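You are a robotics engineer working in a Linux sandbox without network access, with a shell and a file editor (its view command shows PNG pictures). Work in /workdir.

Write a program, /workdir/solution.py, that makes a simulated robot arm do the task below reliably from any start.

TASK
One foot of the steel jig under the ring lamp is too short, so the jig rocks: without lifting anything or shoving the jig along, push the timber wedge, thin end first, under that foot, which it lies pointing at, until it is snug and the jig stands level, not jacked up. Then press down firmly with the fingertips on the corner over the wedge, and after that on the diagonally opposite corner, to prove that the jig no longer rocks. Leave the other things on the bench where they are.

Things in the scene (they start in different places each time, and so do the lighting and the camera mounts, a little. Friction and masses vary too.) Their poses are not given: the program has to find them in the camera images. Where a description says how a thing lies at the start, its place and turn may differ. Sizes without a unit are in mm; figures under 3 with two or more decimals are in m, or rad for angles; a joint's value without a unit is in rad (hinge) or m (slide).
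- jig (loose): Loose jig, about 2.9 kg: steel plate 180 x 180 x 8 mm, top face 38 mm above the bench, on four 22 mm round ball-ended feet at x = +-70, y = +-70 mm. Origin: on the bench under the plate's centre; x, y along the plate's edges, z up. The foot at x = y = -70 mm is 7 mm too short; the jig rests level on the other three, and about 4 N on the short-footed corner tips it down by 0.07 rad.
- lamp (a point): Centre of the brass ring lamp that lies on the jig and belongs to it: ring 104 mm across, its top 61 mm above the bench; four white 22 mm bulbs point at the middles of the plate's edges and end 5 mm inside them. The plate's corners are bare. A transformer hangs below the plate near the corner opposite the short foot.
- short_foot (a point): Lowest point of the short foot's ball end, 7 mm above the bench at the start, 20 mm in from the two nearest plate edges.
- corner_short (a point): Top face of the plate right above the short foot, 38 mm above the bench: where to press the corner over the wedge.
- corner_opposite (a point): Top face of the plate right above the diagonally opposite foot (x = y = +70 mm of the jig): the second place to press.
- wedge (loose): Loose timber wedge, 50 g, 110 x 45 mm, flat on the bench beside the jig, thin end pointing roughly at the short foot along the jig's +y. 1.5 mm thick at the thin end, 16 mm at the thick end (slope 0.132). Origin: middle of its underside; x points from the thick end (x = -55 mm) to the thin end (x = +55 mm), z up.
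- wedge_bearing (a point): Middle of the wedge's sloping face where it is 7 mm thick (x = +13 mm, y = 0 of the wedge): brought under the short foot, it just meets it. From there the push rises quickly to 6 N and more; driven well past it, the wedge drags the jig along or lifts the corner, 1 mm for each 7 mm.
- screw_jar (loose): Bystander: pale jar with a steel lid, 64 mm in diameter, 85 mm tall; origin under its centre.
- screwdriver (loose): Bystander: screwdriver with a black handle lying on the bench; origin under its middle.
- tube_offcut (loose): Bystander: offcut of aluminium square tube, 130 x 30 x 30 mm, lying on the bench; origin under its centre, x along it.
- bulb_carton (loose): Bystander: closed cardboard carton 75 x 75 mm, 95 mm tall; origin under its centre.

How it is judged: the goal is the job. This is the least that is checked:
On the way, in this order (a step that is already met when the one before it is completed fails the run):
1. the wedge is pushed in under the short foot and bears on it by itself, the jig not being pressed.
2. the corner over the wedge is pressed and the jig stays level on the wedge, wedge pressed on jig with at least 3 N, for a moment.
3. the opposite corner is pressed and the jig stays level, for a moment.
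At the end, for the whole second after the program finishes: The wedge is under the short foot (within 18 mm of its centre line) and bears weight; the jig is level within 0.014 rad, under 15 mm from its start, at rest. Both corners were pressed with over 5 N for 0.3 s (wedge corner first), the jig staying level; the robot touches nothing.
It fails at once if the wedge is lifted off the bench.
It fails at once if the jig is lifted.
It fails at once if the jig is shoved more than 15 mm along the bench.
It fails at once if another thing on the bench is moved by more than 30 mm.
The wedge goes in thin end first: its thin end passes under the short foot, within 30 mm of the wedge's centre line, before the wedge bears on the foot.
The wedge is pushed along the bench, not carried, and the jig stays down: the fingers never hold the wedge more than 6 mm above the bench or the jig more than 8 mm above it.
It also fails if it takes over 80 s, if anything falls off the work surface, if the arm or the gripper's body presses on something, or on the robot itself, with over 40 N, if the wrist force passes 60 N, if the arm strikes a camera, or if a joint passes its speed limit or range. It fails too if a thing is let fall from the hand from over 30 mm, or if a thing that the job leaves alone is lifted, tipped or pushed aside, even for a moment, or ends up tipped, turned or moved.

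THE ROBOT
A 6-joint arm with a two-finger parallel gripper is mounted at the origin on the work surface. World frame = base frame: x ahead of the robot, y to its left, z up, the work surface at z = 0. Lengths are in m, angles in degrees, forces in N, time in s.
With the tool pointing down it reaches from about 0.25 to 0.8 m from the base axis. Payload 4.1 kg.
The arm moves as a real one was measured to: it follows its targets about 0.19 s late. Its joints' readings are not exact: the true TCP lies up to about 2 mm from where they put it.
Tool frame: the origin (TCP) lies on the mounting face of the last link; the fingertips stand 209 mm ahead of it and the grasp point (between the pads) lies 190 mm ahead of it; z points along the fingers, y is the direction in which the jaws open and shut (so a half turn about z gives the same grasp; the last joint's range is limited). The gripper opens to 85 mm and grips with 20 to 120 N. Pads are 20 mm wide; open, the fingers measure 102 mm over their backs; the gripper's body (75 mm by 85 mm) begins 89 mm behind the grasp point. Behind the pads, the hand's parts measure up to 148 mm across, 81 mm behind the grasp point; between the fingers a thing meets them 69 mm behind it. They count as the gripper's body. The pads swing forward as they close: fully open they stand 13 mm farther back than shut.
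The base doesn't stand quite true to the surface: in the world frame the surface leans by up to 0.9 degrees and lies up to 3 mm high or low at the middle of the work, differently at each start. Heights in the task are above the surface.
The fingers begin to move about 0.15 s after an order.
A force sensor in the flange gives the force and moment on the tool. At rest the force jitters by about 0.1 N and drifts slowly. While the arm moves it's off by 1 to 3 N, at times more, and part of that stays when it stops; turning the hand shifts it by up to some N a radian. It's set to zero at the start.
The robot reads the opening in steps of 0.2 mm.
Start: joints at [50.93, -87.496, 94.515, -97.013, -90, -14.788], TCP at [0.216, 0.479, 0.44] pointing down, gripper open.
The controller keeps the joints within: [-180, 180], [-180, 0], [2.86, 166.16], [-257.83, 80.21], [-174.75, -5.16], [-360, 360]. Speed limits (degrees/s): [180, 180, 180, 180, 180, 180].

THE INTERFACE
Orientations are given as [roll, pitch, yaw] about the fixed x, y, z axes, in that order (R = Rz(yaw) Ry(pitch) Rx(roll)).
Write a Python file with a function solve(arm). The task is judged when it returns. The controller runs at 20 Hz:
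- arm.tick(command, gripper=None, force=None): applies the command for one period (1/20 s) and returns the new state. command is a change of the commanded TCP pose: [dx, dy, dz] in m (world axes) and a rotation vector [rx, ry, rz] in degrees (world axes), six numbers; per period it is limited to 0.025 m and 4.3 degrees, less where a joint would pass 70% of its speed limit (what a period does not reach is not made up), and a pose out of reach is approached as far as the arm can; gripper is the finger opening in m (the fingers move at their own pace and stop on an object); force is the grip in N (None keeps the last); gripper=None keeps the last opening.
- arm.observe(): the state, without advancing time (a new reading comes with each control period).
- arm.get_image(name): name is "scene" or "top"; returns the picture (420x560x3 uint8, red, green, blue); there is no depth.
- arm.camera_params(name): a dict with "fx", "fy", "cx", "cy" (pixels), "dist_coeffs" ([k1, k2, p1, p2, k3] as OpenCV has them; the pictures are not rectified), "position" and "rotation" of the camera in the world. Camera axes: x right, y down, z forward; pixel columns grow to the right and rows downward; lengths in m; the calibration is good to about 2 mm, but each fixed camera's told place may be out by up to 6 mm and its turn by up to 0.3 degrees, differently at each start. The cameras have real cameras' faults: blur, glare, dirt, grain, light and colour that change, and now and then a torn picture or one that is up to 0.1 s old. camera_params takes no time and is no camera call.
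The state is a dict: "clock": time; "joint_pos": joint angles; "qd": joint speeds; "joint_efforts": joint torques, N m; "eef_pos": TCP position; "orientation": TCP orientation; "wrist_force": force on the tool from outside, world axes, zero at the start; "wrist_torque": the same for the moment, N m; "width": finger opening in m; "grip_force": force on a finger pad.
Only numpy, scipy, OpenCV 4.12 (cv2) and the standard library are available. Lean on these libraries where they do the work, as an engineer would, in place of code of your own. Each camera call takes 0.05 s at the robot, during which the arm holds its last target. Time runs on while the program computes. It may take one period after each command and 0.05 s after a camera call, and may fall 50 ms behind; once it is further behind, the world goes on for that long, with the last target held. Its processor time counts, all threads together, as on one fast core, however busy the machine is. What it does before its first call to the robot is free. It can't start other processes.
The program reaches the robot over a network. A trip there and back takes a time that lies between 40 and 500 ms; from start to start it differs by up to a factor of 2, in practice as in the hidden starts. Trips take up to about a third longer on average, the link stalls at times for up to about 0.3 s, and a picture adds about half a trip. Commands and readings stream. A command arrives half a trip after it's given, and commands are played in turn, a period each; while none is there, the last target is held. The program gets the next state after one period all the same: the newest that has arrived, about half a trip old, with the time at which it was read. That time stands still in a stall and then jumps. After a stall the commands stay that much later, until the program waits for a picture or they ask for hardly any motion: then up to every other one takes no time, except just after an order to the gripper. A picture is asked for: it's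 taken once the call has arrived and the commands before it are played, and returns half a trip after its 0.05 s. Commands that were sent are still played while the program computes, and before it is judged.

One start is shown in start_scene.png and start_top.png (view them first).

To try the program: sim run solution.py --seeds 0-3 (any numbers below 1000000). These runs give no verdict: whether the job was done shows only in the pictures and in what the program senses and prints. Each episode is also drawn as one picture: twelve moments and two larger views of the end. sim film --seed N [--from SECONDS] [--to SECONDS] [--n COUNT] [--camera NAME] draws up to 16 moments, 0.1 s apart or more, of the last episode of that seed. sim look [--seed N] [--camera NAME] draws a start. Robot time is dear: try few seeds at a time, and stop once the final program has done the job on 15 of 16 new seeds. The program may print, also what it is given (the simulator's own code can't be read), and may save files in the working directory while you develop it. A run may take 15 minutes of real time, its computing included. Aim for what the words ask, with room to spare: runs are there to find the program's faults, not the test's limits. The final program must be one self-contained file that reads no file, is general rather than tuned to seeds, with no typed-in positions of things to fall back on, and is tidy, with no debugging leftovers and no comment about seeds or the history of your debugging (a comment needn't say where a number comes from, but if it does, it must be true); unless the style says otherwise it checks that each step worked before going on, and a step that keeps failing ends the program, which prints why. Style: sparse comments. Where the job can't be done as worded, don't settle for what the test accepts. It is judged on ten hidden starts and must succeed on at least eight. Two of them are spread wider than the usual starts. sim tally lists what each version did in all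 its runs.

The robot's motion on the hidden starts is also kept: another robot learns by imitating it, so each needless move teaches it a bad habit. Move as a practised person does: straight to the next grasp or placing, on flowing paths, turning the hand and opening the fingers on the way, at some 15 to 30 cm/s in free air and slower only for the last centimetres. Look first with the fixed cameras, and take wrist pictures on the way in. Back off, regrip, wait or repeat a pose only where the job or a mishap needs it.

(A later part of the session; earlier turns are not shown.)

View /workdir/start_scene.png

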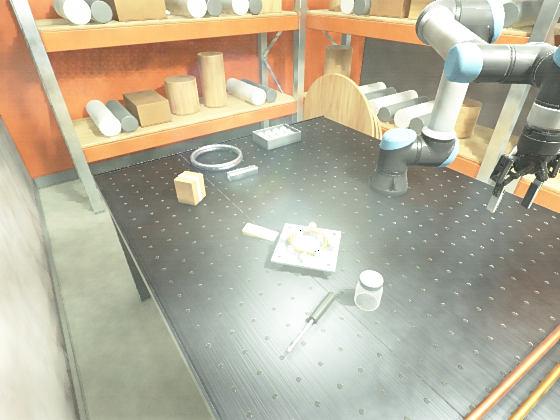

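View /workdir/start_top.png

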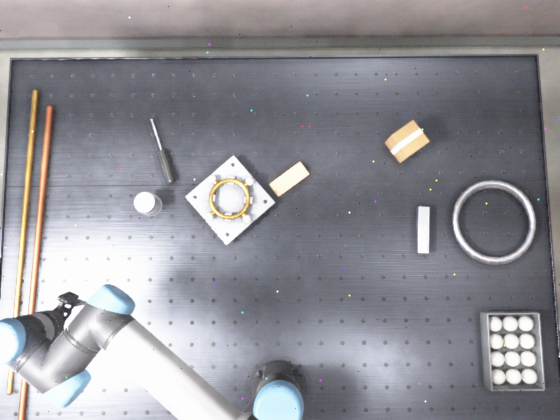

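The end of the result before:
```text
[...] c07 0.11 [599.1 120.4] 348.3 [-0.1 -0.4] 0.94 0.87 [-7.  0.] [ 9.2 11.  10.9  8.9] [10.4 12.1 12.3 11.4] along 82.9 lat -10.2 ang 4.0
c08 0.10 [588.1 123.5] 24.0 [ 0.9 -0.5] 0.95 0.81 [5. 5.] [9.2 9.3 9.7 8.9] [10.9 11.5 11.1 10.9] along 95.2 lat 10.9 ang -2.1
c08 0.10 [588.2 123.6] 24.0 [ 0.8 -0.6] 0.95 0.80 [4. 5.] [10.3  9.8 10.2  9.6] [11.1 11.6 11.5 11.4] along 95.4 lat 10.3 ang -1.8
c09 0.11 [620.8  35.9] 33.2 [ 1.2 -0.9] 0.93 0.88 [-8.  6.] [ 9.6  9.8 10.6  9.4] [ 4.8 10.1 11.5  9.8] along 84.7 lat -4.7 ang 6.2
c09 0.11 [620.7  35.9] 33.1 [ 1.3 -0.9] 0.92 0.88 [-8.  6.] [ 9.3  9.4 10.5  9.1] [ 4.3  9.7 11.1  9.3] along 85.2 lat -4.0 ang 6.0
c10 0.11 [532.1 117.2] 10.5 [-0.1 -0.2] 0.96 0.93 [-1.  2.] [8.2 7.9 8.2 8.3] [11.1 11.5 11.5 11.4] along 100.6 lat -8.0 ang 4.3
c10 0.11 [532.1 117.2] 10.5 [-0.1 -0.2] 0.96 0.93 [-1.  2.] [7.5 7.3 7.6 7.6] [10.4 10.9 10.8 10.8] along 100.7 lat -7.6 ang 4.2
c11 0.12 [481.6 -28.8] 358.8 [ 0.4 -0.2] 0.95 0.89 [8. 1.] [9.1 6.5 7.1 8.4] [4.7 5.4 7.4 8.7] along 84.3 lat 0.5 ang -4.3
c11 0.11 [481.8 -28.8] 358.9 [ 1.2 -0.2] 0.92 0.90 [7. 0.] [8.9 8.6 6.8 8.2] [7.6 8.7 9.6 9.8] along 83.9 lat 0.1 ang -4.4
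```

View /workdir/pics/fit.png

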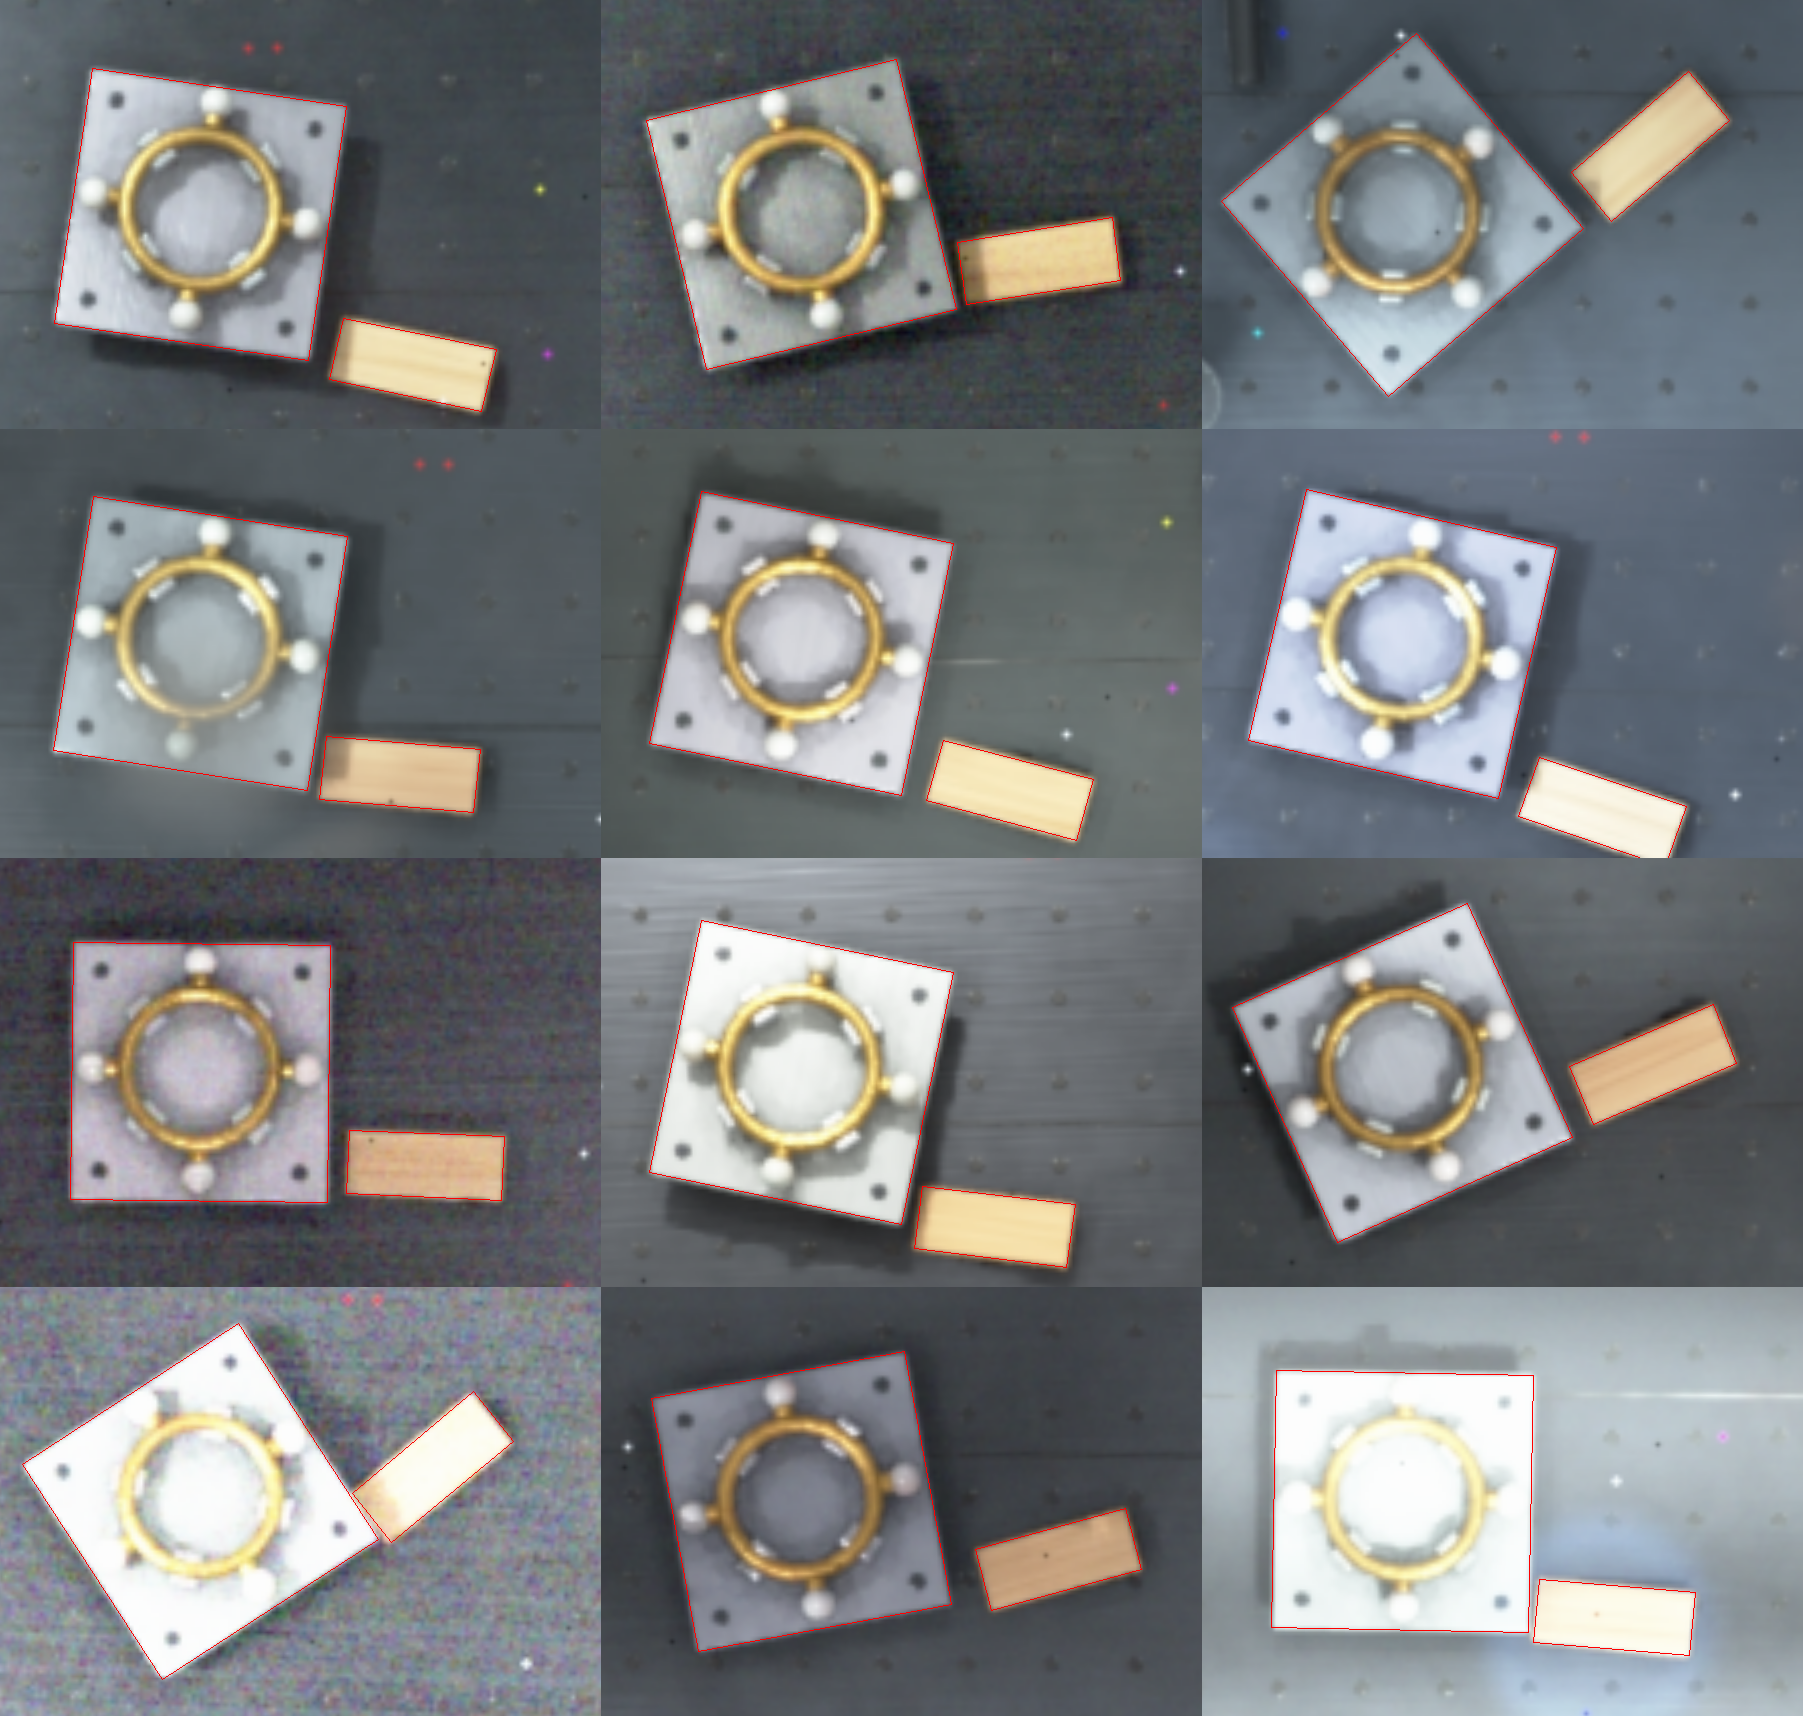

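```bash
cd /workdir; cat vis.py > exp1.py; cat >> exp1.py <<'E'

import pickle
def solve(arm):
    log=[]; pics={}
    v=View(arm.camera_params('top'),arm.get_image('top')); ring,sc,jig,pc,w,wc=find_jig_and_wedge(v)
    s=View(arm.camera_params('scene'),arm.get_image('scene')); r2,s2=find_ring(s,ring,(.03,.03),.001)
    jig[:2]+=.4*(r2-ring); w[:2]+=.4*(r2-ring)
    foot,opp=place(jig,[[-FOOT,-FOOT,0],[FOOT,FOOT,0]])[:,:2]
    heel=w[:2]-.055*heading(w[2]); u=(foot-heel)/np.linalg.norm(foot-heel); yaw=np.arctan2(u[1],u[0])
    st=arm.observe(); S=dict(p=st['eef_pos']-[0,0,.209],R=Rotation.from_euler('xyz',st['orientation'],degrees=True),st=st,ph='')
    def go(p,R=None,g=None):
        rv=np.zeros(3) if R is None else (R*S['R'].inv()).as_rotvec(degrees=True)
        st=arm.tick(np.r_[p-S['p'],rv],gripper=g); S['p']=np.array(p); S['st']=st
        if R is not None:S['R']=R
        log.append((S['ph'],S['p'].copy(),st)); return st
    def bez(P,T,R1=None,g=None):
        R0=S['R']; P=np.array([S['p']]+P); n=int(T*20)
        for i in range(1,n+1):
            t=i/n; t=t*t*(3-2*t); Q=P
            while len(Q)>1: Q=Q[:-1]*(1-t)+Q[1:]*t
            go(Q[0],None if R1 is None else Rotation.from_rotvec((R1*R0.inv()).as_rotvec()*t)*R0,g)
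    def hold(n):
        for _ in range(n): go(S['p'])
    def F(n=4): return np.mean([l[2]['wrist_force'] for l in log[-n:]],0)
    def snap(k): pics[k]=[arm.get_image('top'),arm.get_image('scene')]
    land=heel-.028*u
    S['ph']='app'; bez([np.r_[land,.23],np.r_[land,.2],np.r_[land,.025]],4.5,Rotation.from_euler('xyz',[np.pi,0,yaw]),.02)
    S['ph']='land'; bez([np.r_[land,.008]],1); hold(15); snap('land')
    S['ph']='push'; snug=foot-.078*u; bez([np.r_[snug-.014*u,.008]],2.2); hold(15); snap('mid')
    S['ph']='creep'; U=np.r_[u,0]; f0=F()
    for i in range(160):
        st=go(S['p']+U*.0002)
        if -(st['wrist_force']-f0)@U>7: break
    S['ph']='hold'; hold(20); snap('snug')
    S['ph']='over'; b=S['p']-U*.02
    bez([b,b+[0,0,.1],np.r_[foot,.1],np.r_[foot,.047]],2.2,g=None); go(S['p'],g=0.); hold(20)
    for k,c in enumerate((foot,opp)):
        S['ph']='press%d'%k; f0=F()
        for i in range(220):
            st=go(S['p']-[0,0,.0001])
            if (st['wrist_force']-f0)[2]>8: break
        S['ph']='hold%d'%k; hold(25); snap('press%d'%k)
        S['ph']='up%d'%k
        if k==0: bez([np.r_[foot,.12],np.r_[opp,.12],np.r_[opp,.047]],2); hold(15)
        else: bez([np.r_[opp,.15]],1); hold(15); snap('end')
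    pickle.dump(dict(log=log,pics=pics,u=u,snug=snug,jig=jig,w=w,shift=.4*(r2-ring),top=arm.camera_params('top'),scene=arm.camera_params('scene')),open('/workdir/data/e%d.pkl'%round(jig[0]*1e3),'wb'))
E
sim run exp1.py --seeds 2; ls data pics
```

```text
seed 2: ran (47.38 s, 0.17 s of it while the program computed)
  peaks (forces smoothed over 0.04 s; joint_speed as a share of its limit): {'wrist_N': 27.0, 'joint_speed': 0.36}
seed 2 drawn, picture: /workdir/pics/film_13_2.png
1 run
data:
c00.pkl
c01.pkl
c02.pkl
c03.pkl
c04.pkl
c05.pkl
c06.pkl
c07.pkl
c08.pkl
c09.pkl
c10.pkl
c11.pkl
e549.pkl

pics:
film_13_2.png
fit.png
look_1.png
m_scene.png
m_top.png
```

```bash
cd /workdir; python3 -c "import matplotlib; print(matplotlib.__version__)"; cat > pl.py <<'E'
import pickle,sys,numpy as np,cv2
np.set_printoptions(precision=2,suppress=True,linewidth=200)
d=pickle.load(open(sys.argv[1],'rb')); u=np.r_[d['u'],0]; n=np.array([-u[1],u[0],0]); B=np.array([u,n,[0,0,1]]); o=np.r_[d['snug'],0]
print(d['shift'])
for i,(ph,p,s) in enumerate(d['log']):
    if i%3==0: print(i,ph,'%.2f'%s['clock'],B@(p-o)*1e3,B@(s['eef_pos']-[0,0,.209]-o)*1e3,B@s['wrist_force'],'%.1f'%(s['width']*1e3))
ims=[np.vstack([cv2.resize(a[100:300,180:420],None,fx=1.5,fy=1.5),cv2.resize(b[100:300,170:410],None,fx=1.5,fy=1.5)]) for a,b in d['pics'].values()]
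cv2.imwrite('pics/snap.png',np.hstack(ims)[...,::-1])
E
python3 pl.py data/e549.pkl
```

View /workdir/pics/film_13_2.png

View /workdir/pics/snap.png

```text
[-0.  0.]
0 app 0.94 [620.62 168.54 230.65] [621.41 168.73 230.66] [ 0.11 -0.01  0.03] 85.5
3 app 1.05 [609.17 165.83 230.64] [621.41 168.73 230.65] [-0.06 -0.17 -0.06] 85.5
6 app 1.24 [585.19 160.17 230.59] [621.38 168.71 230.66] [ 0.25 -0.16  0.17] 85.5
9 app 1.40 [550.46 151.96 230.48] [618.7  168.08 230.63] [ 0.49 -0.24 -0.65] 75.8
12 app 1.53 [507.   141.68 230.24] [608.63 165.61 230.62] [ 0.99 -0.1  -1.07] 55.7
15 app 1.69 [456.98 129.86 229.81] [584.9  159.73 230.67] [ 0.53  0.24 -0.58] 32.0
18 app 1.84 [402.57 117.   229.09] [551.47 151.44 230.7 ] [ 0.59 -0.73 -0.48] 19.9
21 app 1.99 [345.9  103.6  227.99] [509.2  141.   230.56] [ 1.44  1.04 -0.67] 19.9
24 app 2.15 [288.9   90.13 226.38] [457.38 128.31 230.13] [ 0.25  0.43 -0.36] 19.9
27 app 2.30 [233.3   76.99 224.13] [403.79 115.31 229.33] [ 0.19 -0.85  0.07] 19.9
30 app 2.45 [180.53  64.51 221.11] [347.95 101.9  228.11] [ 0.36  0.43 -0.2 ] 19.9
33 app 2.58 [131.74  52.98 217.19] [301.04  90.72 226.79] [ 0.5  -0.01  1.25] 19.9
36 app 2.73 [ 87.74  42.58 212.24] [245.72  77.69 224.56] [ 0.99 -1.21 -1.01] 19.9
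39 app 2.88 [ 49.05  33.43 206.14] [189.91  64.71 221.55] [ 1.13  0.74 -0.34] 19.9
42 app 3.04 [ 15.89  25.59 198.81] [138.1   52.78 217.58] [-0.52 -0.56  0.61] 19.9
45 app 3.18 [-11.79  19.05 190.19] [ 96.01  43.16 213.04] [-0.36 -0.4   0.44] 19.9
48 app 3.34 [-34.23  13.75 180.26] [ 54.41  33.68 206.74] [-0.45 -1.19  0.98] 19.9
51 app 3.49 [-51.88   9.57 169.07] [ 20.59  25.97 199.5 ] [0.31 0.3  0.27] 19.9
54 app 3.65 [-65.29   6.4  156.7 ] [ -9.19  19.18 190.43] [-0.42 -0.11  0.02] 19.9
57 app 3.74 [-75.09   4.09 143.29] [-23.74  15.84 184.52] [-0.15 -0.15  0.2 ] 19.9
60 app 3.94 [-81.94   2.47 129.07] [-49.17  10.   169.99] [ 0.8  -1.23  0.49] 19.9
63 app 4.10 [-86.49   1.39 114.31] [-63.83   6.6  157.01] [-0.01 -0.4   0.18] 19.9
66 app 4.25 [-89.32   0.72  99.34] [-73.97   4.25 143.65] [ 0.59 -0.67  0.31] 19.9
69 app 4.38 [-90.95   0.34  84.56] [-80.44   2.74 131.09] [ 0.52 -0.02  0.38] 19.9
72 app 4.55 [-91.8    0.14  70.41] [-85.92   1.45 114.83] [ 0.75 -0.39  0.32] 19.9
75 app 4.70 [-92.19   0.05  57.35] [-88.96   0.73  99.94] [ 0.07 -0.28  0.93] 19.9
78 app 4.73 [-92.34   0.01  45.88] [-89.45   0.62  96.64] [ 0.33 -1.08  1.07] 19.9
81 app 4.99 [-92.38   0.    36.49] [-91.66   0.11  71.99] [ 0.6   0.03 -1.01] 19.9
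84 app 5.13 [-92.39   0.    29.65] [-92.03   0.06  63.65] [ 0.36 -0.08  0.33] 19.9
87 app 5.27 [-92.39   0.    25.77] [-92.23  -0.    55.6 ] [ 0.59 -0.56  0.41] 19.9
90 land 5.44 [-92.39   0.    24.88] [-92.37  -0.03  43.74] [ 1.15 -0.07  0.47] 19.9
93 land 5.60 [-92.39   0.    23.23] [-92.41  -0.03  34.8 ] [ 1.26 -0.36  0.26] 19.9
96 land 5.74 [-92.39   0.    20.21] [-92.4   -0.01  29.17] [ 0.5 -0.6  0.4] 19.9
99 land 5.88 [-92.39   0.    16.5 ] [-92.39   0.    26.18] [ 0.31 -0.42  0.39] 19.9
102 land 6.04 [-92.39   0.    12.79] [-92.39  -0.    24.55] [ 1.08 -0.48  0.49] 19.9
105 land 6.19 [-92.39   0.     9.77] [-92.39  -0.01  22.33] [ 0.95 -0.22  0.57] 19.9
108 land 6.30 [-92.39   0.     8.12] [-92.39  -0.01  20.14] [ 0.32 -0.89  0.1 ] 19.9
111 land 6.47 [-92.39   0.     8.  ] [-92.39  -0.    15.98] [ 0.89 -0.32  0.31] 19.9
114 land 6.65 [-92.39   0.     8.  ] [-92.39  -0.    11.97] [ 0.66 -0.1  -0.15] 19.9
117 land 6.80 [-92.39   0.     8.  ] [-92.39   0.     9.46] [ 0.72 -0.89 -0.06] 19.9
120 land 6.95 [-92.39   0.     8.  ] [-92.38   0.01   8.34] [ 0.78 -0.55  0.09] 19.9
123 land 7.10 [-92.39   0.     8.  ] [-92.38  -0.     8.08] [ 0.81 -0.24  0.3 ] 19.9
126 push 8.18 [-91.91  -0.     8.  ] [-92.39   0.     8.  ] [ 0.68 -0.29  0.31] 19.9
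129 push 8.32 [-89.58   0.     8.  ] [-92.39   0.     8.01] [ 0.91 -0.43  0.36] 19.9
132 push 8.47 [-85.55   0.     8.  ] [-92.36  -0.     8.  ] [ 0.72 -0.45  0.36] 19.9
135 push 8.62 [-80.14   0.     8.  ] [-91.72  -0.     8.  ] [ 0.41 -0.34  0.32] 19.9
138 push 8.78 [-73.63  -0.     8.  ] [-89.61   0.     8.  ] [ 0.12 -0.35  0.05] 19.9
141 push 8.93 [-66.32   0.     8.  ] [-85.87   0.     8.  ] [ 0.36 -0.44 -0.23] 19.9
144 push 9.02 [-58.52   0.     8.  ] [-82.87  -0.01   8.  ] [ 0.3  -0.04  0.07] 19.9
147 push 9.22 [-50.52   0.     8.  ] [-74.81  -0.01   8.01] [ 0.14 -0.53 -0.72] 19.9
150 push 9.36 [-42.62   0.     8.  ] [-68.13  -0.03   8.02] [ 0.32 -0.67  0.59] 19.9
153 push 9.49 [-35.12   0.     8.  ] [-61.38  -0.03   8.03] [-0.02 -0.25  0.05] 19.9
156 push 9.62 [-28.31  -0.     8.  ] [-54.82  -0.04   8.03] [ 0.22 -0.14  0.01] 19.9
159 push 9.82 [-22.5  -0.    8. ] [-43.88  -0.04   8.04] [-0.03 -0.43 -0.16] 19.9
162 push 9.92 [-17.98  -0.     8.  ] [-39.49  -0.04   8.04] [-0.03 -0.04 -0.14] 19.9
165 push 10.12 [-15.04  -0.     8.  ] [-31.39  -0.02   8.03] [-0.17 -0.5  -0.34] 19.9
168 push 10.24 [-14.  -0.   8.] [-26.34  -0.02   8.02] [-0.17 -0.07  0.31] 19.9
171 push 10.42 [-14.  -0.   8.] [-20.34  -0.02   8.03] [ 0.35 -0.07  0.34] 19.9
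174 push 10.54 [-14.  -0.   8.] [-17.19  -0.02   8.03] [ 0.34 -0.23 -0.04] 19.9
177 push 10.72 [-14.  -0.   8.] [-14.68  -0.01   8.03] [ 0.63 -0.74  0.06] 19.9
180 push 10.88 [-14.  -0.   8.] [-14.16  -0.     8.02] [ 0.11 -0.29  0.08] 19.9
183 push 11.02 [-14.  -0.   8.] [-14.05  -0.     8.03] [ 0.1  -0.31  0.15] 19.9
186 creep 12.03 [-13.4  -0.    8. ] [-14.02  -0.01   8.03] [-0.05 -0.61  0.23] 19.9
189 creep 12.19 [-12.8  -0.    8. ] [-14.01  -0.     8.03] [ 0.32 -0.34  0.14] 19.9
192 creep 12.28 [-12.2  -0.    8. ] [-13.96  -0.01   8.03] [-0.03 -0.46  0.2 ] 19.9
195 creep 12.48 [-11.6  -0.    8. ] [-13.4   -0.     8.02] [-0.11 -0.54  0.11] 19.9
198 creep 12.62 [-11.  -0.   8.] [-12.86  -0.     8.02] [-0.02 -0.4   0.19] 19.9
201 creep 12.79 [-10.4  -0.    8. ] [-12.23  -0.     8.03] [ 0.06 -0.29  0.14] 19.9
204 creep 12.91 [-9.8 -0.   8. ] [-11.78  -0.     8.02] [ 0.13 -0.42  0.14] 19.9
207 creep 13.08 [-9.2 -0.   8. ] [-11.11  -0.     8.02] [-0.03 -0.46 -0.08] 19.9
210 creep 13.24 [-8.6 -0.   8. ] [-10.48  -0.     8.03] [ 0.14 -0.05  0.04] 19.9
213 creep 13.39 [-8. -0.  8.] [-9.88 -0.01  8.03] [ 0.15 -0.39  0.29] 19.9
216 creep 13.54 [-7.4 -0.   8. ] [-9.28  0.    8.03] [0.22 0.06 0.33] 19.9
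219 creep 13.65 [-6.8 -0.   8. ] [-8.85 -0.    8.03] [ 0.18 -0.36  0.34] 19.9
222 creep 13.83 [-6.2 -0.   8. ] [-8.11  0.    8.02] [ 0.15 -0.42  0.33] 19.9
225 creep 13.97 [-5.6 -0.   8. ] [-7.58 -0.    8.02] [ 0.18 -0.47  0.3 ] 19.9
228 creep 14.11 [-5. -0.  8.] [-7.03 -0.01  8.03] [ 0.03 -0.81  0.06] 19.9
231 creep 14.29 [-4.4 -0.   8. ] [-6.34 -0.    8.05] [-0.4  -0.51 -0.33] 19.9
234 creep 14.42 [-3.8 -0.   8. ] [-5.86 -0.    8.05] [-0.52 -0.77 -0.19] 19.9
237 creep 14.59 [-3.2 -0.   8. ] [-5.19  0.    8.06] [-0.79 -0.58 -0.17] 19.9
240 creep 14.72 [-2.6 -0.   8. ] [-4.71  0.    8.07] [-1.33 -0.89 -0.47] 19.9
243 creep 14.89 [-2. -0.  8.] [-4.05  0.01  8.07] [-1.56 -0.46 -0.63] 19.9
246 creep 15.03 [-1.4 -0.   8. ] [-3.55  0.01  8.08] [-2.09 -0.33 -0.81] 19.9
249 creep 15.18 [-0.8 -0.   8. ] [-2.95  0.02  8.09] [-2.37 -0.39 -0.9 ] 19.9
252 creep 15.34 [-0.2 -0.   8. ] [-2.35  0.02  8.11] [-2.99 -0.45 -0.96] 19.9
255 creep 15.49 [ 0.4 -0.   8. ] [-1.77  0.03  8.1 ] [-3.32 -0.37 -0.67] 19.9
258 creep 15.61 [ 1. -0.  8.] [-1.33  0.03  8.11] [-3.58 -0.19 -0.74] 19.9
261 creep 15.77 [ 1.6 -0.   8. ] [-0.72  0.03  8.13] [-3.59 -0.11 -0.5 ] 19.9
264 creep 15.93 [ 2.2 -0.   8. ] [-0.06  0.04  8.13] [-3.64  0.04 -0.49] 19.9
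267 creep 16.07 [ 2.8 -0.   8. ] [0.47 0.04 8.13] [-3.79  0.17 -0.4 ] 19.9
270 creep 16.23 [ 3.4 -0.   8. ] [1.09 0.04 8.14] [-4.11  0.26 -0.28] 19.9
273 creep 16.35 [ 4. -0.  8.] [1.6  0.04 8.14] [-4.11 -0.24 -0.39] 19.9
276 creep 16.51 [ 4.6 -0.   8. ] [2.23 0.04 8.14] [-4.14 -0.12 -0.42] 19.9
279 creep 16.68 [ 5.2 -0.   8. ] [2.9  0.04 8.15] [-4.15  0.24 -0.47] 19.9
282 creep 16.79 [ 5.8 -0.   8. ] [3.37 0.04 8.15] [-4.28 -0.01 -0.64] 19.9
285 creep 16.95 [ 6.4 -0.   8. ] [3.99 0.04 8.15] [-4.42  0.07 -0.57] 19.9
288 creep 17.12 [ 7. -0.  8.] [4.62 0.03 8.15] [-4.26  0.06 -0.91] 19.9
291 creep 17.28 [ 7.6 -0.   8. ] [5.07 0.03 8.16] [-4.3   0.21 -0.49] 19.9
294 creep 17.43 [ 8.2 -0.   8. ] [5.61 0.03 8.16] [-4.35  0.22 -0.54] 19.9
297 creep 17.53 [ 8.8 -0.   8. ] [6.01 0.03 8.16] [-4.21 -0.07 -0.77] 19.9
300 creep 17.71 [ 9.4 -0.   8. ] [6.7  0.03 8.16] [-4.7  -0.09 -0.6 ] 19.9
303 creep 17.89 [10. -0.  8.] [7.43 0.03 8.17] [-4.    0.06 -0.58] 19.9
306 creep 18.01 [10.6 -0.   8. ] [7.9  0.02 8.17] [-4.13  0.11 -0.27] 19.9
309 creep 18.16 [11.2 -0.   8. ] [8.51 0.02 8.18] [-4.22 -0.38 -0.15] 19.9
312 creep 18.32 [11.8 -0.   8. ] [9.17 0.02 8.18] [-3.9  -0.21  0.2 ] 19.9
315 creep 18.46 [12.4 -0.   8. ] [9.71 0.02 8.18] [-3.93 -0.25  0.13] 19.9
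318 creep 18.64 [13. -0.  8.] [10.44  0.02  8.18] [-3.66 -0.2   0.04] 19.9
321 creep 18.79 [13.6 -0.   8. ] [11.04  0.02  8.19] [-3.71 -0.18  0.22] 19.9
324 creep 18.93 [14.2 -0.   8. ] [11.61  0.01  8.19] [-3.79 -0.21  0.24] 19.9
327 creep 18.97 [14.8 -0.   8. ] [11.74  0.01  8.19] [-3.45 -0.34  0.  ] 19.9
330 creep 19.23 [15.4 -0.   8. ] [12.82  0.01  8.19] [-3.75 -0.26  0.05] 19.9
333 creep 19.39 [16. -0.  8.] [13.45  0.01  8.19] [-3.53 -0.4   0.12] 19.9
336 creep 19.53 [16.6 -0.   8. ] [14.02  0.01  8.2 ] [-3.69 -0.49 -0.03] 19.9
339 creep 19.66 [17.2 -0.   8. ] [14.51  0.    8.2 ] [-3.64 -0.36  0.11] 19.9
342 creep 19.80 [17.8 -0.   8. ] [15.08  0.    8.21] [-3.66 -0.18  0.32] 19.9
345 hold 19.97 [18. -0.  8.] [15.75  0.    8.21] [-3.55 -0.27 -0.13] 19.9
348 hold 20.14 [18. -0.  8.] [16.46 -0.    8.21] [-3.58 -0.51  0.08] 19.9
351 hold 20.27 [18. -0.  8.] [16.99 -0.    8.21] [-3.6  -0.29 -0.01] 19.9
354 hold 20.43 [18. -0.  8.] [17.5  -0.    8.21] [-3.61 -0.23  0.18] 19.9
357 hold 20.57 [18. -0.  8.] [17.64 -0.    8.21] [-3.66 -0.39 -0.03] 19.9
360 hold 20.71 [18. -0.  8.] [17.67 -0.    8.21] [-3.69 -0.36  0.01] 19.9
363 hold 20.88 [18. -0.  8.] [17.67 -0.    8.21] [-3.67 -0.22 -0.  ] 19.9
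366 over 21.92 [16.96 -0.    8.1 ] [17.68 -0.01  8.21] [-3.86 -0.45  0.02] 19.9
369 over 22.05 [14.28 -0.    9.44] [17.68 -0.    8.21] [-3.92 -0.44 -0.06] 19.9
372 over 22.21 [11.01 -0.   14.03] [17.51  0.01  8.21] [-2.91 -0.36  0.18] 19.9
375 over 22.38 [ 8.61 -0.   23.24] [16.39  0.02  8.4 ] [ 0.42 -0.43 -0.28] 19.9
378 over 22.52 [ 8.69 -0.   36.71] [14.01  0.01 10.15] [ 0.7  -0.32 -0.67] 19.9
381 over 22.66 [12.56 -0.   52.31] [11.22  0.01 14.79] [ 0.65 -0.23 -0.59] 19.9
384 over 22.82 [20.68 -0.   66.87] [ 9.07 -0.03 24.49] [ 0.68 -0.65 -0.1 ] 19.9
387 over 22.97 [32.36 -0.   77.32] [ 9.46 -0.1  37.39] [ 0.66  0.2  -0.38] 19.9
390 over 23.12 [45.77 -0.   81.69] [12.81 -0.09 50.87] [0.18 0.2  0.27] 19.9
393 over 23.27 [58.56 -0.   79.71] [19.52 -0.12 63.55] [ 0.17 -0.67 -0.16] 19.9
396 over 23.41 [68.59 -0.   72.73] [29.19 -0.13 73.6 ] [ 0.48 -0.68 -0.1 ] 19.9
399 over 23.57 [74.77 -0.   63.27] [42.43 -0.12 79.66] [ 0.16 -0.69  0.55] 19.9
402 over 23.67 [77.41  0.   54.23] [50.98 -0.1  80.06] [ 0.53 -0.42  0.36] 19.9
405 over 23.84 [77.98 -0.   48.26] [63.94 -0.1  75.1 ] [ 0.18 -0.35  0.89] 19.9
408 over 24.00 [78.  0. 47.] [71.92 -0.08 66.49] [ 0.53 -0.11  0.05] 19.9
411 over 24.17 [78.  0. 47.] [76.2  -0.04 56.77] [ 1.05 -0.73  0.1 ] 19.9
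414 over 24.31 [78.  0. 47.] [77.5  -0.04 50.68] [ 0.39 -0.13 -0.26] 19.9
417 over 24.46 [78.  0. 47.] [77.89  0.01 47.85] [ 0.56 -0.55  0.35] 16.5
420 over 24.60 [78.  0. 47.] [77.97  0.01 47.2 ] [ 0.54 -0.3   0.45] 0.2
423 over 24.77 [78.  0. 47.] [77.99  0.01 47.04] [ 0.55 -0.24  0.42] 0.0
426 over 24.92 [78.  0. 47.] [78.    0.01 47.01] [ 0.42 -0.41  0.26] 0.0
429 press0 25.06 [78.   0.  46.9] [78.    0.01 47.01] [ 0.41 -0.37  0.47] 0.0
432 press0 25.23 [78.   0.  46.6] [78.    0.01 47.  ] [ 0.68 -0.18  0.3 ] 0.0
435 press0 25.38 [78.   0.  46.3] [78.    0.01 47.  ] [ 0.54 -0.34  0.31] 0.0
438 press0 25.51 [78.  0. 46.] [78.    0.01 46.9 ] [ 0.57 -0.14  0.65] 0.0
441 press0 25.66 [78.   0.  45.7] [78.   0.  46.6] [ 0.44 -0.35  0.77] 0.0
444 press0 25.82 [78.   0.  45.4] [77.99  0.01 46.29] [ 0.51 -0.41  0.21] 0.0
447 press0 25.98 [78.   0.  45.1] [78.  0. 46.] [ 0.22 -0.31  0.52] 0.0
450 press0 26.12 [78.   0.  44.8] [78.    0.01 45.71] [ 0.34 -0.34  0.37] 0.0
453 press0 26.27 [78.   0.  44.5] [78.    0.01 45.43] [ 0.5  -0.28  0.31] 0.0
456 press0 26.37 [78.   0.  44.2] [78.    0.   45.24] [ 0.4  -0.27  0.1 ] 0.0
459 press0 26.54 [78.   0.  43.9] [78.    0.01 44.89] [ 0.36 -0.14  0.1 ] 0.0
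462 press0 26.71 [78.   0.  43.6] [78.    0.01 44.6 ] [ 0.35 -0.17  0.17] 0.0
465 press0 26.88 [78.   0.  43.3] [78.    0.01 44.27] [ 0.19 -0.02  0.38] 0.0
468 press0 26.98 [78.  0. 43.] [77.99  0.01 43.99] [ 0.47 -0.03  0.29] 0.0
471 press0 27.17 [78.   0.  42.7] [78.    0.01 43.62] [ 0.13 -0.19  0.41] 0.0
474 press0 27.32 [78.   0.  42.4] [78.    0.01 43.31] [0.31 0.1  0.43] 0.0
477 press0 27.48 [78.   0.  42.1] [78.    0.01 43.01] [ 0.37 -0.14  0.29] 0.0
480 press0 27.62 [78.   0.  41.8] [78.    0.01 42.74] [ 0.37 -0.03  0.39] 0.0
483 press0 27.77 [78.   0.  41.5] [77.99  0.01 42.44] [ 0.33 -0.04  0.27] 0.0
486 press0 27.92 [78.   0.  41.2] [78.    0.01 42.13] [ 0.47 -0.01  0.42] 0.0
489 press0 28.07 [78.   0.  40.9] [77.99  0.01 41.82] [ 0.61 -0.31  0.41] 0.0
492 press0 28.22 [78.   0.  40.6] [78.    0.01 41.53] [ 0.27 -0.18  0.37] 0.0
495 press0 28.33 [78.   0.  40.3] [78.    0.01 41.3 ] [ 0.61 -0.09  0.47] 0.0
498 press0 28.52 [78.  0. 40.] [77.99  0.01 40.91] [ 0.45 -0.34  0.47] 0.0
501 press0 28.65 [78.   0.  39.7] [78.    0.01 40.68] [ 0.36 -0.59  0.35] 0.0
504 press0 28.80 [78.   0.  39.4] [77.99  0.01 40.36] [ 0.29 -0.51  0.52] 0.0
507 press0 28.95 [78.   0.  39.1] [77.99  0.01 40.03] [ 0.45 -0.43  0.59] 0.0
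510 press0 29.12 [78.   0.  38.8] [78.    0.01 39.67] [ 0.39 -0.5   0.41] 0.0
513 press0 29.27 [78.   0.  38.5] [78.    0.01 39.39] [ 0.29 -0.33  0.55] 0.0
516 press0 29.43 [78.   0.  38.2] [78.    0.01 39.08] [ 0.42 -0.53  0.52] 0.0
519 press0 29.57 [78.   0.  37.9] [78.    0.01 38.78] [ 0.38 -0.28  0.42] 0.0
522 press0 29.73 [78.   0.  37.6] [78.    0.01 38.48] [ 0.65 -0.1   0.77] 0.0
525 press0 29.87 [78.   0.  37.3] [78.    0.01 38.21] [ 0.46 -0.09  0.43] 0.0
528 press0 30.02 [78.  0. 37.] [78.    0.01 37.91] [0.48 0.23 0.59] 0.0
531 press0 30.12 [78.   0.  36.7] [77.99  0.01 37.7 ] [ 0.4  -0.11  0.39] 0.0
534 press0 30.29 [78.   0.  36.4] [78.01  0.01 37.37] [ 0.63 -0.19  0.44] 0.0
537 press0 30.48 [78.   0.  36.1] [78.    0.01 37.  ] [ 0.53 -0.07  0.52] 0.0
540 press0 30.58 [78.   0.  35.8] [78.    0.01 36.78] [ 0.63 -0.48  0.51] 0.0
543 press0 30.63 [78.   0.  35.5] [78.    0.01 36.68] [0.69 0.21 0.34] 0.0
546 press0 30.92 [78.   0.  35.2] [78.  -0.  36.3] [1.26 1.38 4.85] -0.0
549 press0 31.06 [78.   0.  34.9] [78.   -0.01 36.27] [1.4  1.87 6.01] -0.0
552 hold0 31.21 [78.   0.  34.7] [78.01 -0.02 36.15] [ 2.3   4.04 11.24] -0.0
555 hold0 31.38 [78.   0.  34.7] [78.03 -0.02 35.97] [ 3.98  7.3  19.78] 0.0
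558 hold0 31.52 [78.   0.  34.7] [78.04 -0.01 35.87] [ 5.17  9.39 24.69] 0.0
561 hold0 31.67 [78.   0.  34.7] [78.02 -0.06 35.84] [ 4.54  8.47 24.77] 0.0
564 hold0 31.81 [78.   0.  34.7] [78.02 -0.06 35.84] [ 4.84  8.8  25.45] 0.0
567 hold0 31.98 [78.   0.  34.7] [78.02 -0.06 35.84] [ 4.81  8.76 25.24] 0.0
570 hold0 32.10 [78.   0.  34.7] [78.01 -0.06 35.84] [ 4.95  8.96 25.28] 0.0
573 hold0 32.26 [78.   0.  34.7] [78.02 -0.06 35.84] [ 5.05  8.91 25.32] 0.0
576 hold0 32.42 [78.   0.  34.7] [78.02 -0.07 35.84] [ 4.96  8.74 25.39] 0.0
579 up0 33.52 [78.11 -0.1  38.74] [78.02 -0.07 35.84] [ 4.88  8.78 25.48] 0.0
582 up0 33.64 [79.52 -1.46 49.3 ] [78.02 -0.06 35.84] [ 5.06  8.66 25.3 ] 0.0
585 up0 33.81 [84.52 -6.27 63.5 ] [78.03 -0.03 36.23] [1.31 1.49 5.16] 0.0
588 up0 33.95 [ 95.1  -16.44  78.16] [78.31 -0.27 40.  ] [-0.11 -0.14 -0.58] 0.0
591 up0 34.12 [111.83 -32.52  90.44] [80.48 -2.48 51.25] [ 0.69 -0.08 -0.06] 0.0
594 up0 34.25 [133.48 -53.33  98.19] [85.39 -7.35 63.25] [-0.42 -0.66 -0.18] 0.0
597 up0 34.42 [157.38 -76.3  100.23] [ 97.42 -19.12  78.68] [1.06 0.86 0.2 ] 0.0
600 up0 34.47 [180.13 -98.17  96.42] [102.42 -23.99  82.87] [ 0.17  0.06 -0.45] 0.0
603 up0 34.70 [ 198.72 -116.04   87.68] [130.89 -51.51  96.51] [ 0.48  0.   -0.75] 0.0
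606 up0 34.87 [ 211.37 -128.2    75.83] [150.05 -69.83  99.45] [-0.29  0.3   0.61] 0.0
609 up0 35.01 [ 218.07 -134.64   63.32] [169.26 -88.45  97.94] [ 1.07  0.44 -0.33] 0.0
612 up0 35.12 [ 220.41 -136.89   52.96] [ 183.79 -102.38   93.78] [ 0.78 -0.05 -0.19] 0.0
615 up0 35.31 [ 220.74 -137.21   47.4 ] [ 204.24 -121.76   81.31] [ 0.55 -0.58  0.41] 0.0
618 up0 35.46 [ 220.74 -137.21   47.  ] [ 213.92 -130.85   69.32] [ 1.91 -0.03  0.01] 0.0
621 up0 35.61 [ 220.74 -137.21   47.  ] [ 218.62 -135.24   58.2 ] [ 0.67 -0.39  0.16] 0.0
624 up0 35.74 [ 220.74 -137.21   47.  ] [ 220.15 -136.64   51.21] [ 1.04 -0.47 -0.41] 0.0
627 up0 35.91 [ 220.74 -137.21   47.  ] [ 220.64 -137.09   47.79] [ 0.99 -0.5   0.06] 0.0
630 up0 36.06 [ 220.74 -137.21   47.  ] [ 220.72 -137.18   47.17] [ 0.84 -0.41  0.33] 0.0
633 press1 36.22 [ 220.74 -137.21   46.8 ] [ 220.73 -137.19   47.03] [ 0.8  -0.46  0.1 ] 0.0
636 press1 36.37 [ 220.74 -137.21   46.5 ] [ 220.73 -137.2    47.01] [ 1.01 -0.49  0.14] 0.0
639 press1 36.52 [ 220.74 -137.21   46.2 ] [ 220.74 -137.2    46.98] [ 0.82 -0.24  0.12] 0.0
642 press1 36.62 [ 220.74 -137.21   45.9 ] [ 220.74 -137.2    46.86] [ 0.69 -0.25  0.29] 0.0
645 press1 36.82 [ 220.74 -137.21   45.6 ] [ 220.74 -137.2    46.53] [ 0.84 -0.45  0.24] 0.0
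648 press1 36.97 [ 220.74 -137.21   45.3 ] [ 220.74 -137.2    46.22] [ 0.96 -0.39  0.39] 0.0
651 press1 37.12 [ 220.74 -137.21   45.  ] [ 220.74 -137.2    45.93] [ 1.01 -0.64  0.29] 0.0
654 press1 37.25 [ 220.74 -137.21   44.7 ] [ 220.74 -137.2    45.63] [ 0.77 -0.48  0.21] 0.0
657 press1 37.42 [ 220.74 -137.21   44.4 ] [ 220.74 -137.2    45.28] [ 1.06 -0.39  0.14] 0.0
660 press1 37.52 [ 220.74 -137.21   44.1 ] [ 220.74 -137.2    45.07] [ 0.82 -0.61  0.43] 0.0
663 press1 37.59 [ 220.74 -137.21   43.8 ] [ 220.73 -137.2    44.94] [ 0.75 -0.49  0.42] 0.0
666 press1 37.84 [ 220.74 -137.21   43.5 ] [ 220.74 -137.2    44.44] [ 0.66 -0.57  0.36] 0.0
669 press1 38.02 [ 220.74 -137.21   43.2 ] [ 220.74 -137.2    44.22] [ 0.78 -0.59  0.59] 0.0
672 press1 38.17 [ 220.74 -137.21   42.9 ] [ 220.74 -137.2    43.86] [ 0.77 -0.31  0.24] 0.0
675 press1 38.30 [ 220.74 -137.21   42.6 ] [ 220.74 -137.2    43.53] [ 0.79 -0.27  0.27] 0.0
678 press1 38.47 [ 220.74 -137.21   42.3 ] [ 220.74 -137.2    43.18] [ 0.63 -0.41  0.26] 0.0
681 press1 38.62 [ 220.74 -137.21   42.  ] [ 220.73 -137.2    42.88] [ 0.63 -0.59  0.34] 0.0
684 press1 38.76 [ 220.74 -137.21   41.7 ] [ 220.74 -137.2    42.6 ] [ 0.77 -0.3   0.22] 0.0
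687 press1 38.92 [ 220.74 -137.21   41.4 ] [ 220.74 -137.2    42.31] [ 0.94 -0.51  0.51] 0.0
690 press1 39.05 [ 220.74 -137.21   41.1 ] [ 220.74 -137.2    42.04] [ 0.74 -0.51  0.39] 0.0
693 press1 39.20 [ 220.74 -137.21   40.8 ] [ 220.74 -137.2    41.71] [ 0.94 -0.38  0.37] 0.0
696 press1 39.37 [ 220.74 -137.21   40.5 ] [ 220.73 -137.2    41.4 ] [ 0.65 -0.43  0.31] 0.0
699 press1 39.50 [ 220.74 -137.21   40.2 ] [ 220.74 -137.2    41.14] [ 0.63 -0.24  0.2 ] 0.0
702 press1 39.65 [ 220.74 -137.21   39.9 ] [ 220.74 -137.2    40.84] [ 0.69 -0.33  0.4 ] 0.0
705 press1 39.82 [ 220.74 -137.21   39.6 ] [ 220.74 -137.2    40.51] [ 0.9  -0.34  0.33] 0.0
708 press1 39.93 [ 220.74 -137.21   39.3 ] [ 220.73 -137.2    40.29] [ 0.82 -0.19  0.09] 0.0
711 press1 40.10 [ 220.74 -137.21   39.  ] [ 220.74 -137.19   39.94] [ 0.85 -0.07  0.32] 0.0
714 press1 40.27 [ 220.74 -137.21   38.7 ] [ 220.73 -137.2    39.62] [ 0.48 -0.27  0.21] 0.0
717 press1 40.38 [ 220.74 -137.21   38.4 ] [ 220.74 -137.2    39.38] [ 0.71 -0.33  0.16] 0.0
720 press1 40.52 [ 220.74 -137.21   38.1 ] [ 220.74 -137.2    39.1 ] [0.67 0.09 0.19] 0.0
723 press1 40.70 [ 220.74 -137.21   37.8 ] [ 220.73 -137.2    38.76] [ 0.84 -0.1   0.22] 0.0
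726 press1 40.85 [ 220.74 -137.21   37.5 ] [ 220.74 -137.2    38.46] [ 0.82 -0.14  0.33] 0.0
729 press1 41.01 [ 220.74 -137.21   37.2 ] [ 220.75 -137.21   38.34] [0.95 1.37 4.17] -0.0
732 press1 41.17 [ 220.74 -137.21   36.9 ] [ 220.76 -137.2    38.21] [1.03 3.3  8.18] -0.0
735 hold1 41.32 [ 220.74 -137.21   36.8 ] [ 220.77 -137.2    38.14] [ 1.43  4.79 11.23] -0.0
738 hold1 41.42 [ 220.74 -137.21   36.8 ] [ 220.79 -137.2    38.1 ] [ 1.31  5.6  13.13] -0.0
741 hold1 41.62 [ 220.74 -137.21   36.8 ] [ 220.8  -137.18   38.  ] [ 1.65  7.48 17.11] 0.0
744 hold1 41.76 [ 220.74 -137.21   36.8 ] [ 220.8  -137.18   37.99] [ 1.69  7.75 17.84] 0.0
747 hold1 41.89 [ 220.74 -137.21   36.8 ] [ 220.81 -137.17   37.98] [ 1.74  8.07 17.63] 0.0
750 hold1 42.06 [ 220.74 -137.21   36.8 ] [ 220.81 -137.17   37.97] [ 1.61  7.95 17.74] 0.0
753 hold1 42.22 [ 220.74 -137.21   36.8 ] [ 220.81 -137.18   37.98] [ 1.71  7.86 17.95] 0.0
756 hold1 42.36 [ 220.74 -137.21   36.8 ] [ 220.81 -137.17   37.98] [ 1.74  7.9  18.07] 0.0
759 up1 43.38 [ 220.74 -137.21   37.62] [ 220.82 -137.17   37.98] [ 1.65  8.09 17.79] 0.0
762 up1 43.52 [ 220.74 -137.21   48.57] [ 220.81 -137.17   37.98] [ 1.82  8.22 17.92] 0.0
765 up1 43.67 [ 220.74 -137.21   68.69] [ 220.81 -137.17   38.03] [ 1.35  6.64 14.98] 0.0
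768 up1 43.80 [ 220.74 -137.21   93.4 ] [ 220.76 -137.15   39.48] [ 1.06 -0.69 -0.66] 0.0
771 up1 43.80 [ 220.74 -137.21  118.11] [ 220.76 -137.15   39.48] [ 1.06 -0.69 -0.66] 0.0
774 up1 44.12 [ 220.74 -137.21  138.23] [ 220.71 -137.38   67.74] [ 0.16 -0.72  0.74] 0.0
777 up1 44.26 [ 220.74 -137.21  149.18] [ 220.73 -137.26   77.99] [ 1.1  -0.44 -1.03] 0.0
780 up1 44.41 [ 220.74 -137.21  150.  ] [ 220.69 -137.43   97.91] [ 1.11  0.34 -0.24] 0.0
783 up1 44.54 [ 220.74 -137.21  150.  ] [ 220.68 -137.49  117.91] [ 1.01  0.36 -0.49] 0.0
786 up1 44.69 [ 220.74 -137.21  150.  ] [ 220.7  -137.42  136.61] [ 0.88 -0.26 -0.14] 0.0
789 up1 44.85 [ 220.74 -137.21  150.  ] [ 220.72 -137.28  146.84] [ 1.07 -0.06  0.19] 0.0
792 up1 45.01 [ 220.74 -137.21  150.  ] [ 220.74 -137.21  149.39] [ 0.5   0.14 -0.32] 0.0
Traceback (most recent call last):
  File "<string>", line 1, in <module>
    import matplotlib; print(matplotlib.__version__)
    ^^^^^^^^^^^^^^^^^
ModuleNotFoundError: No module named 'matplotlib'
```

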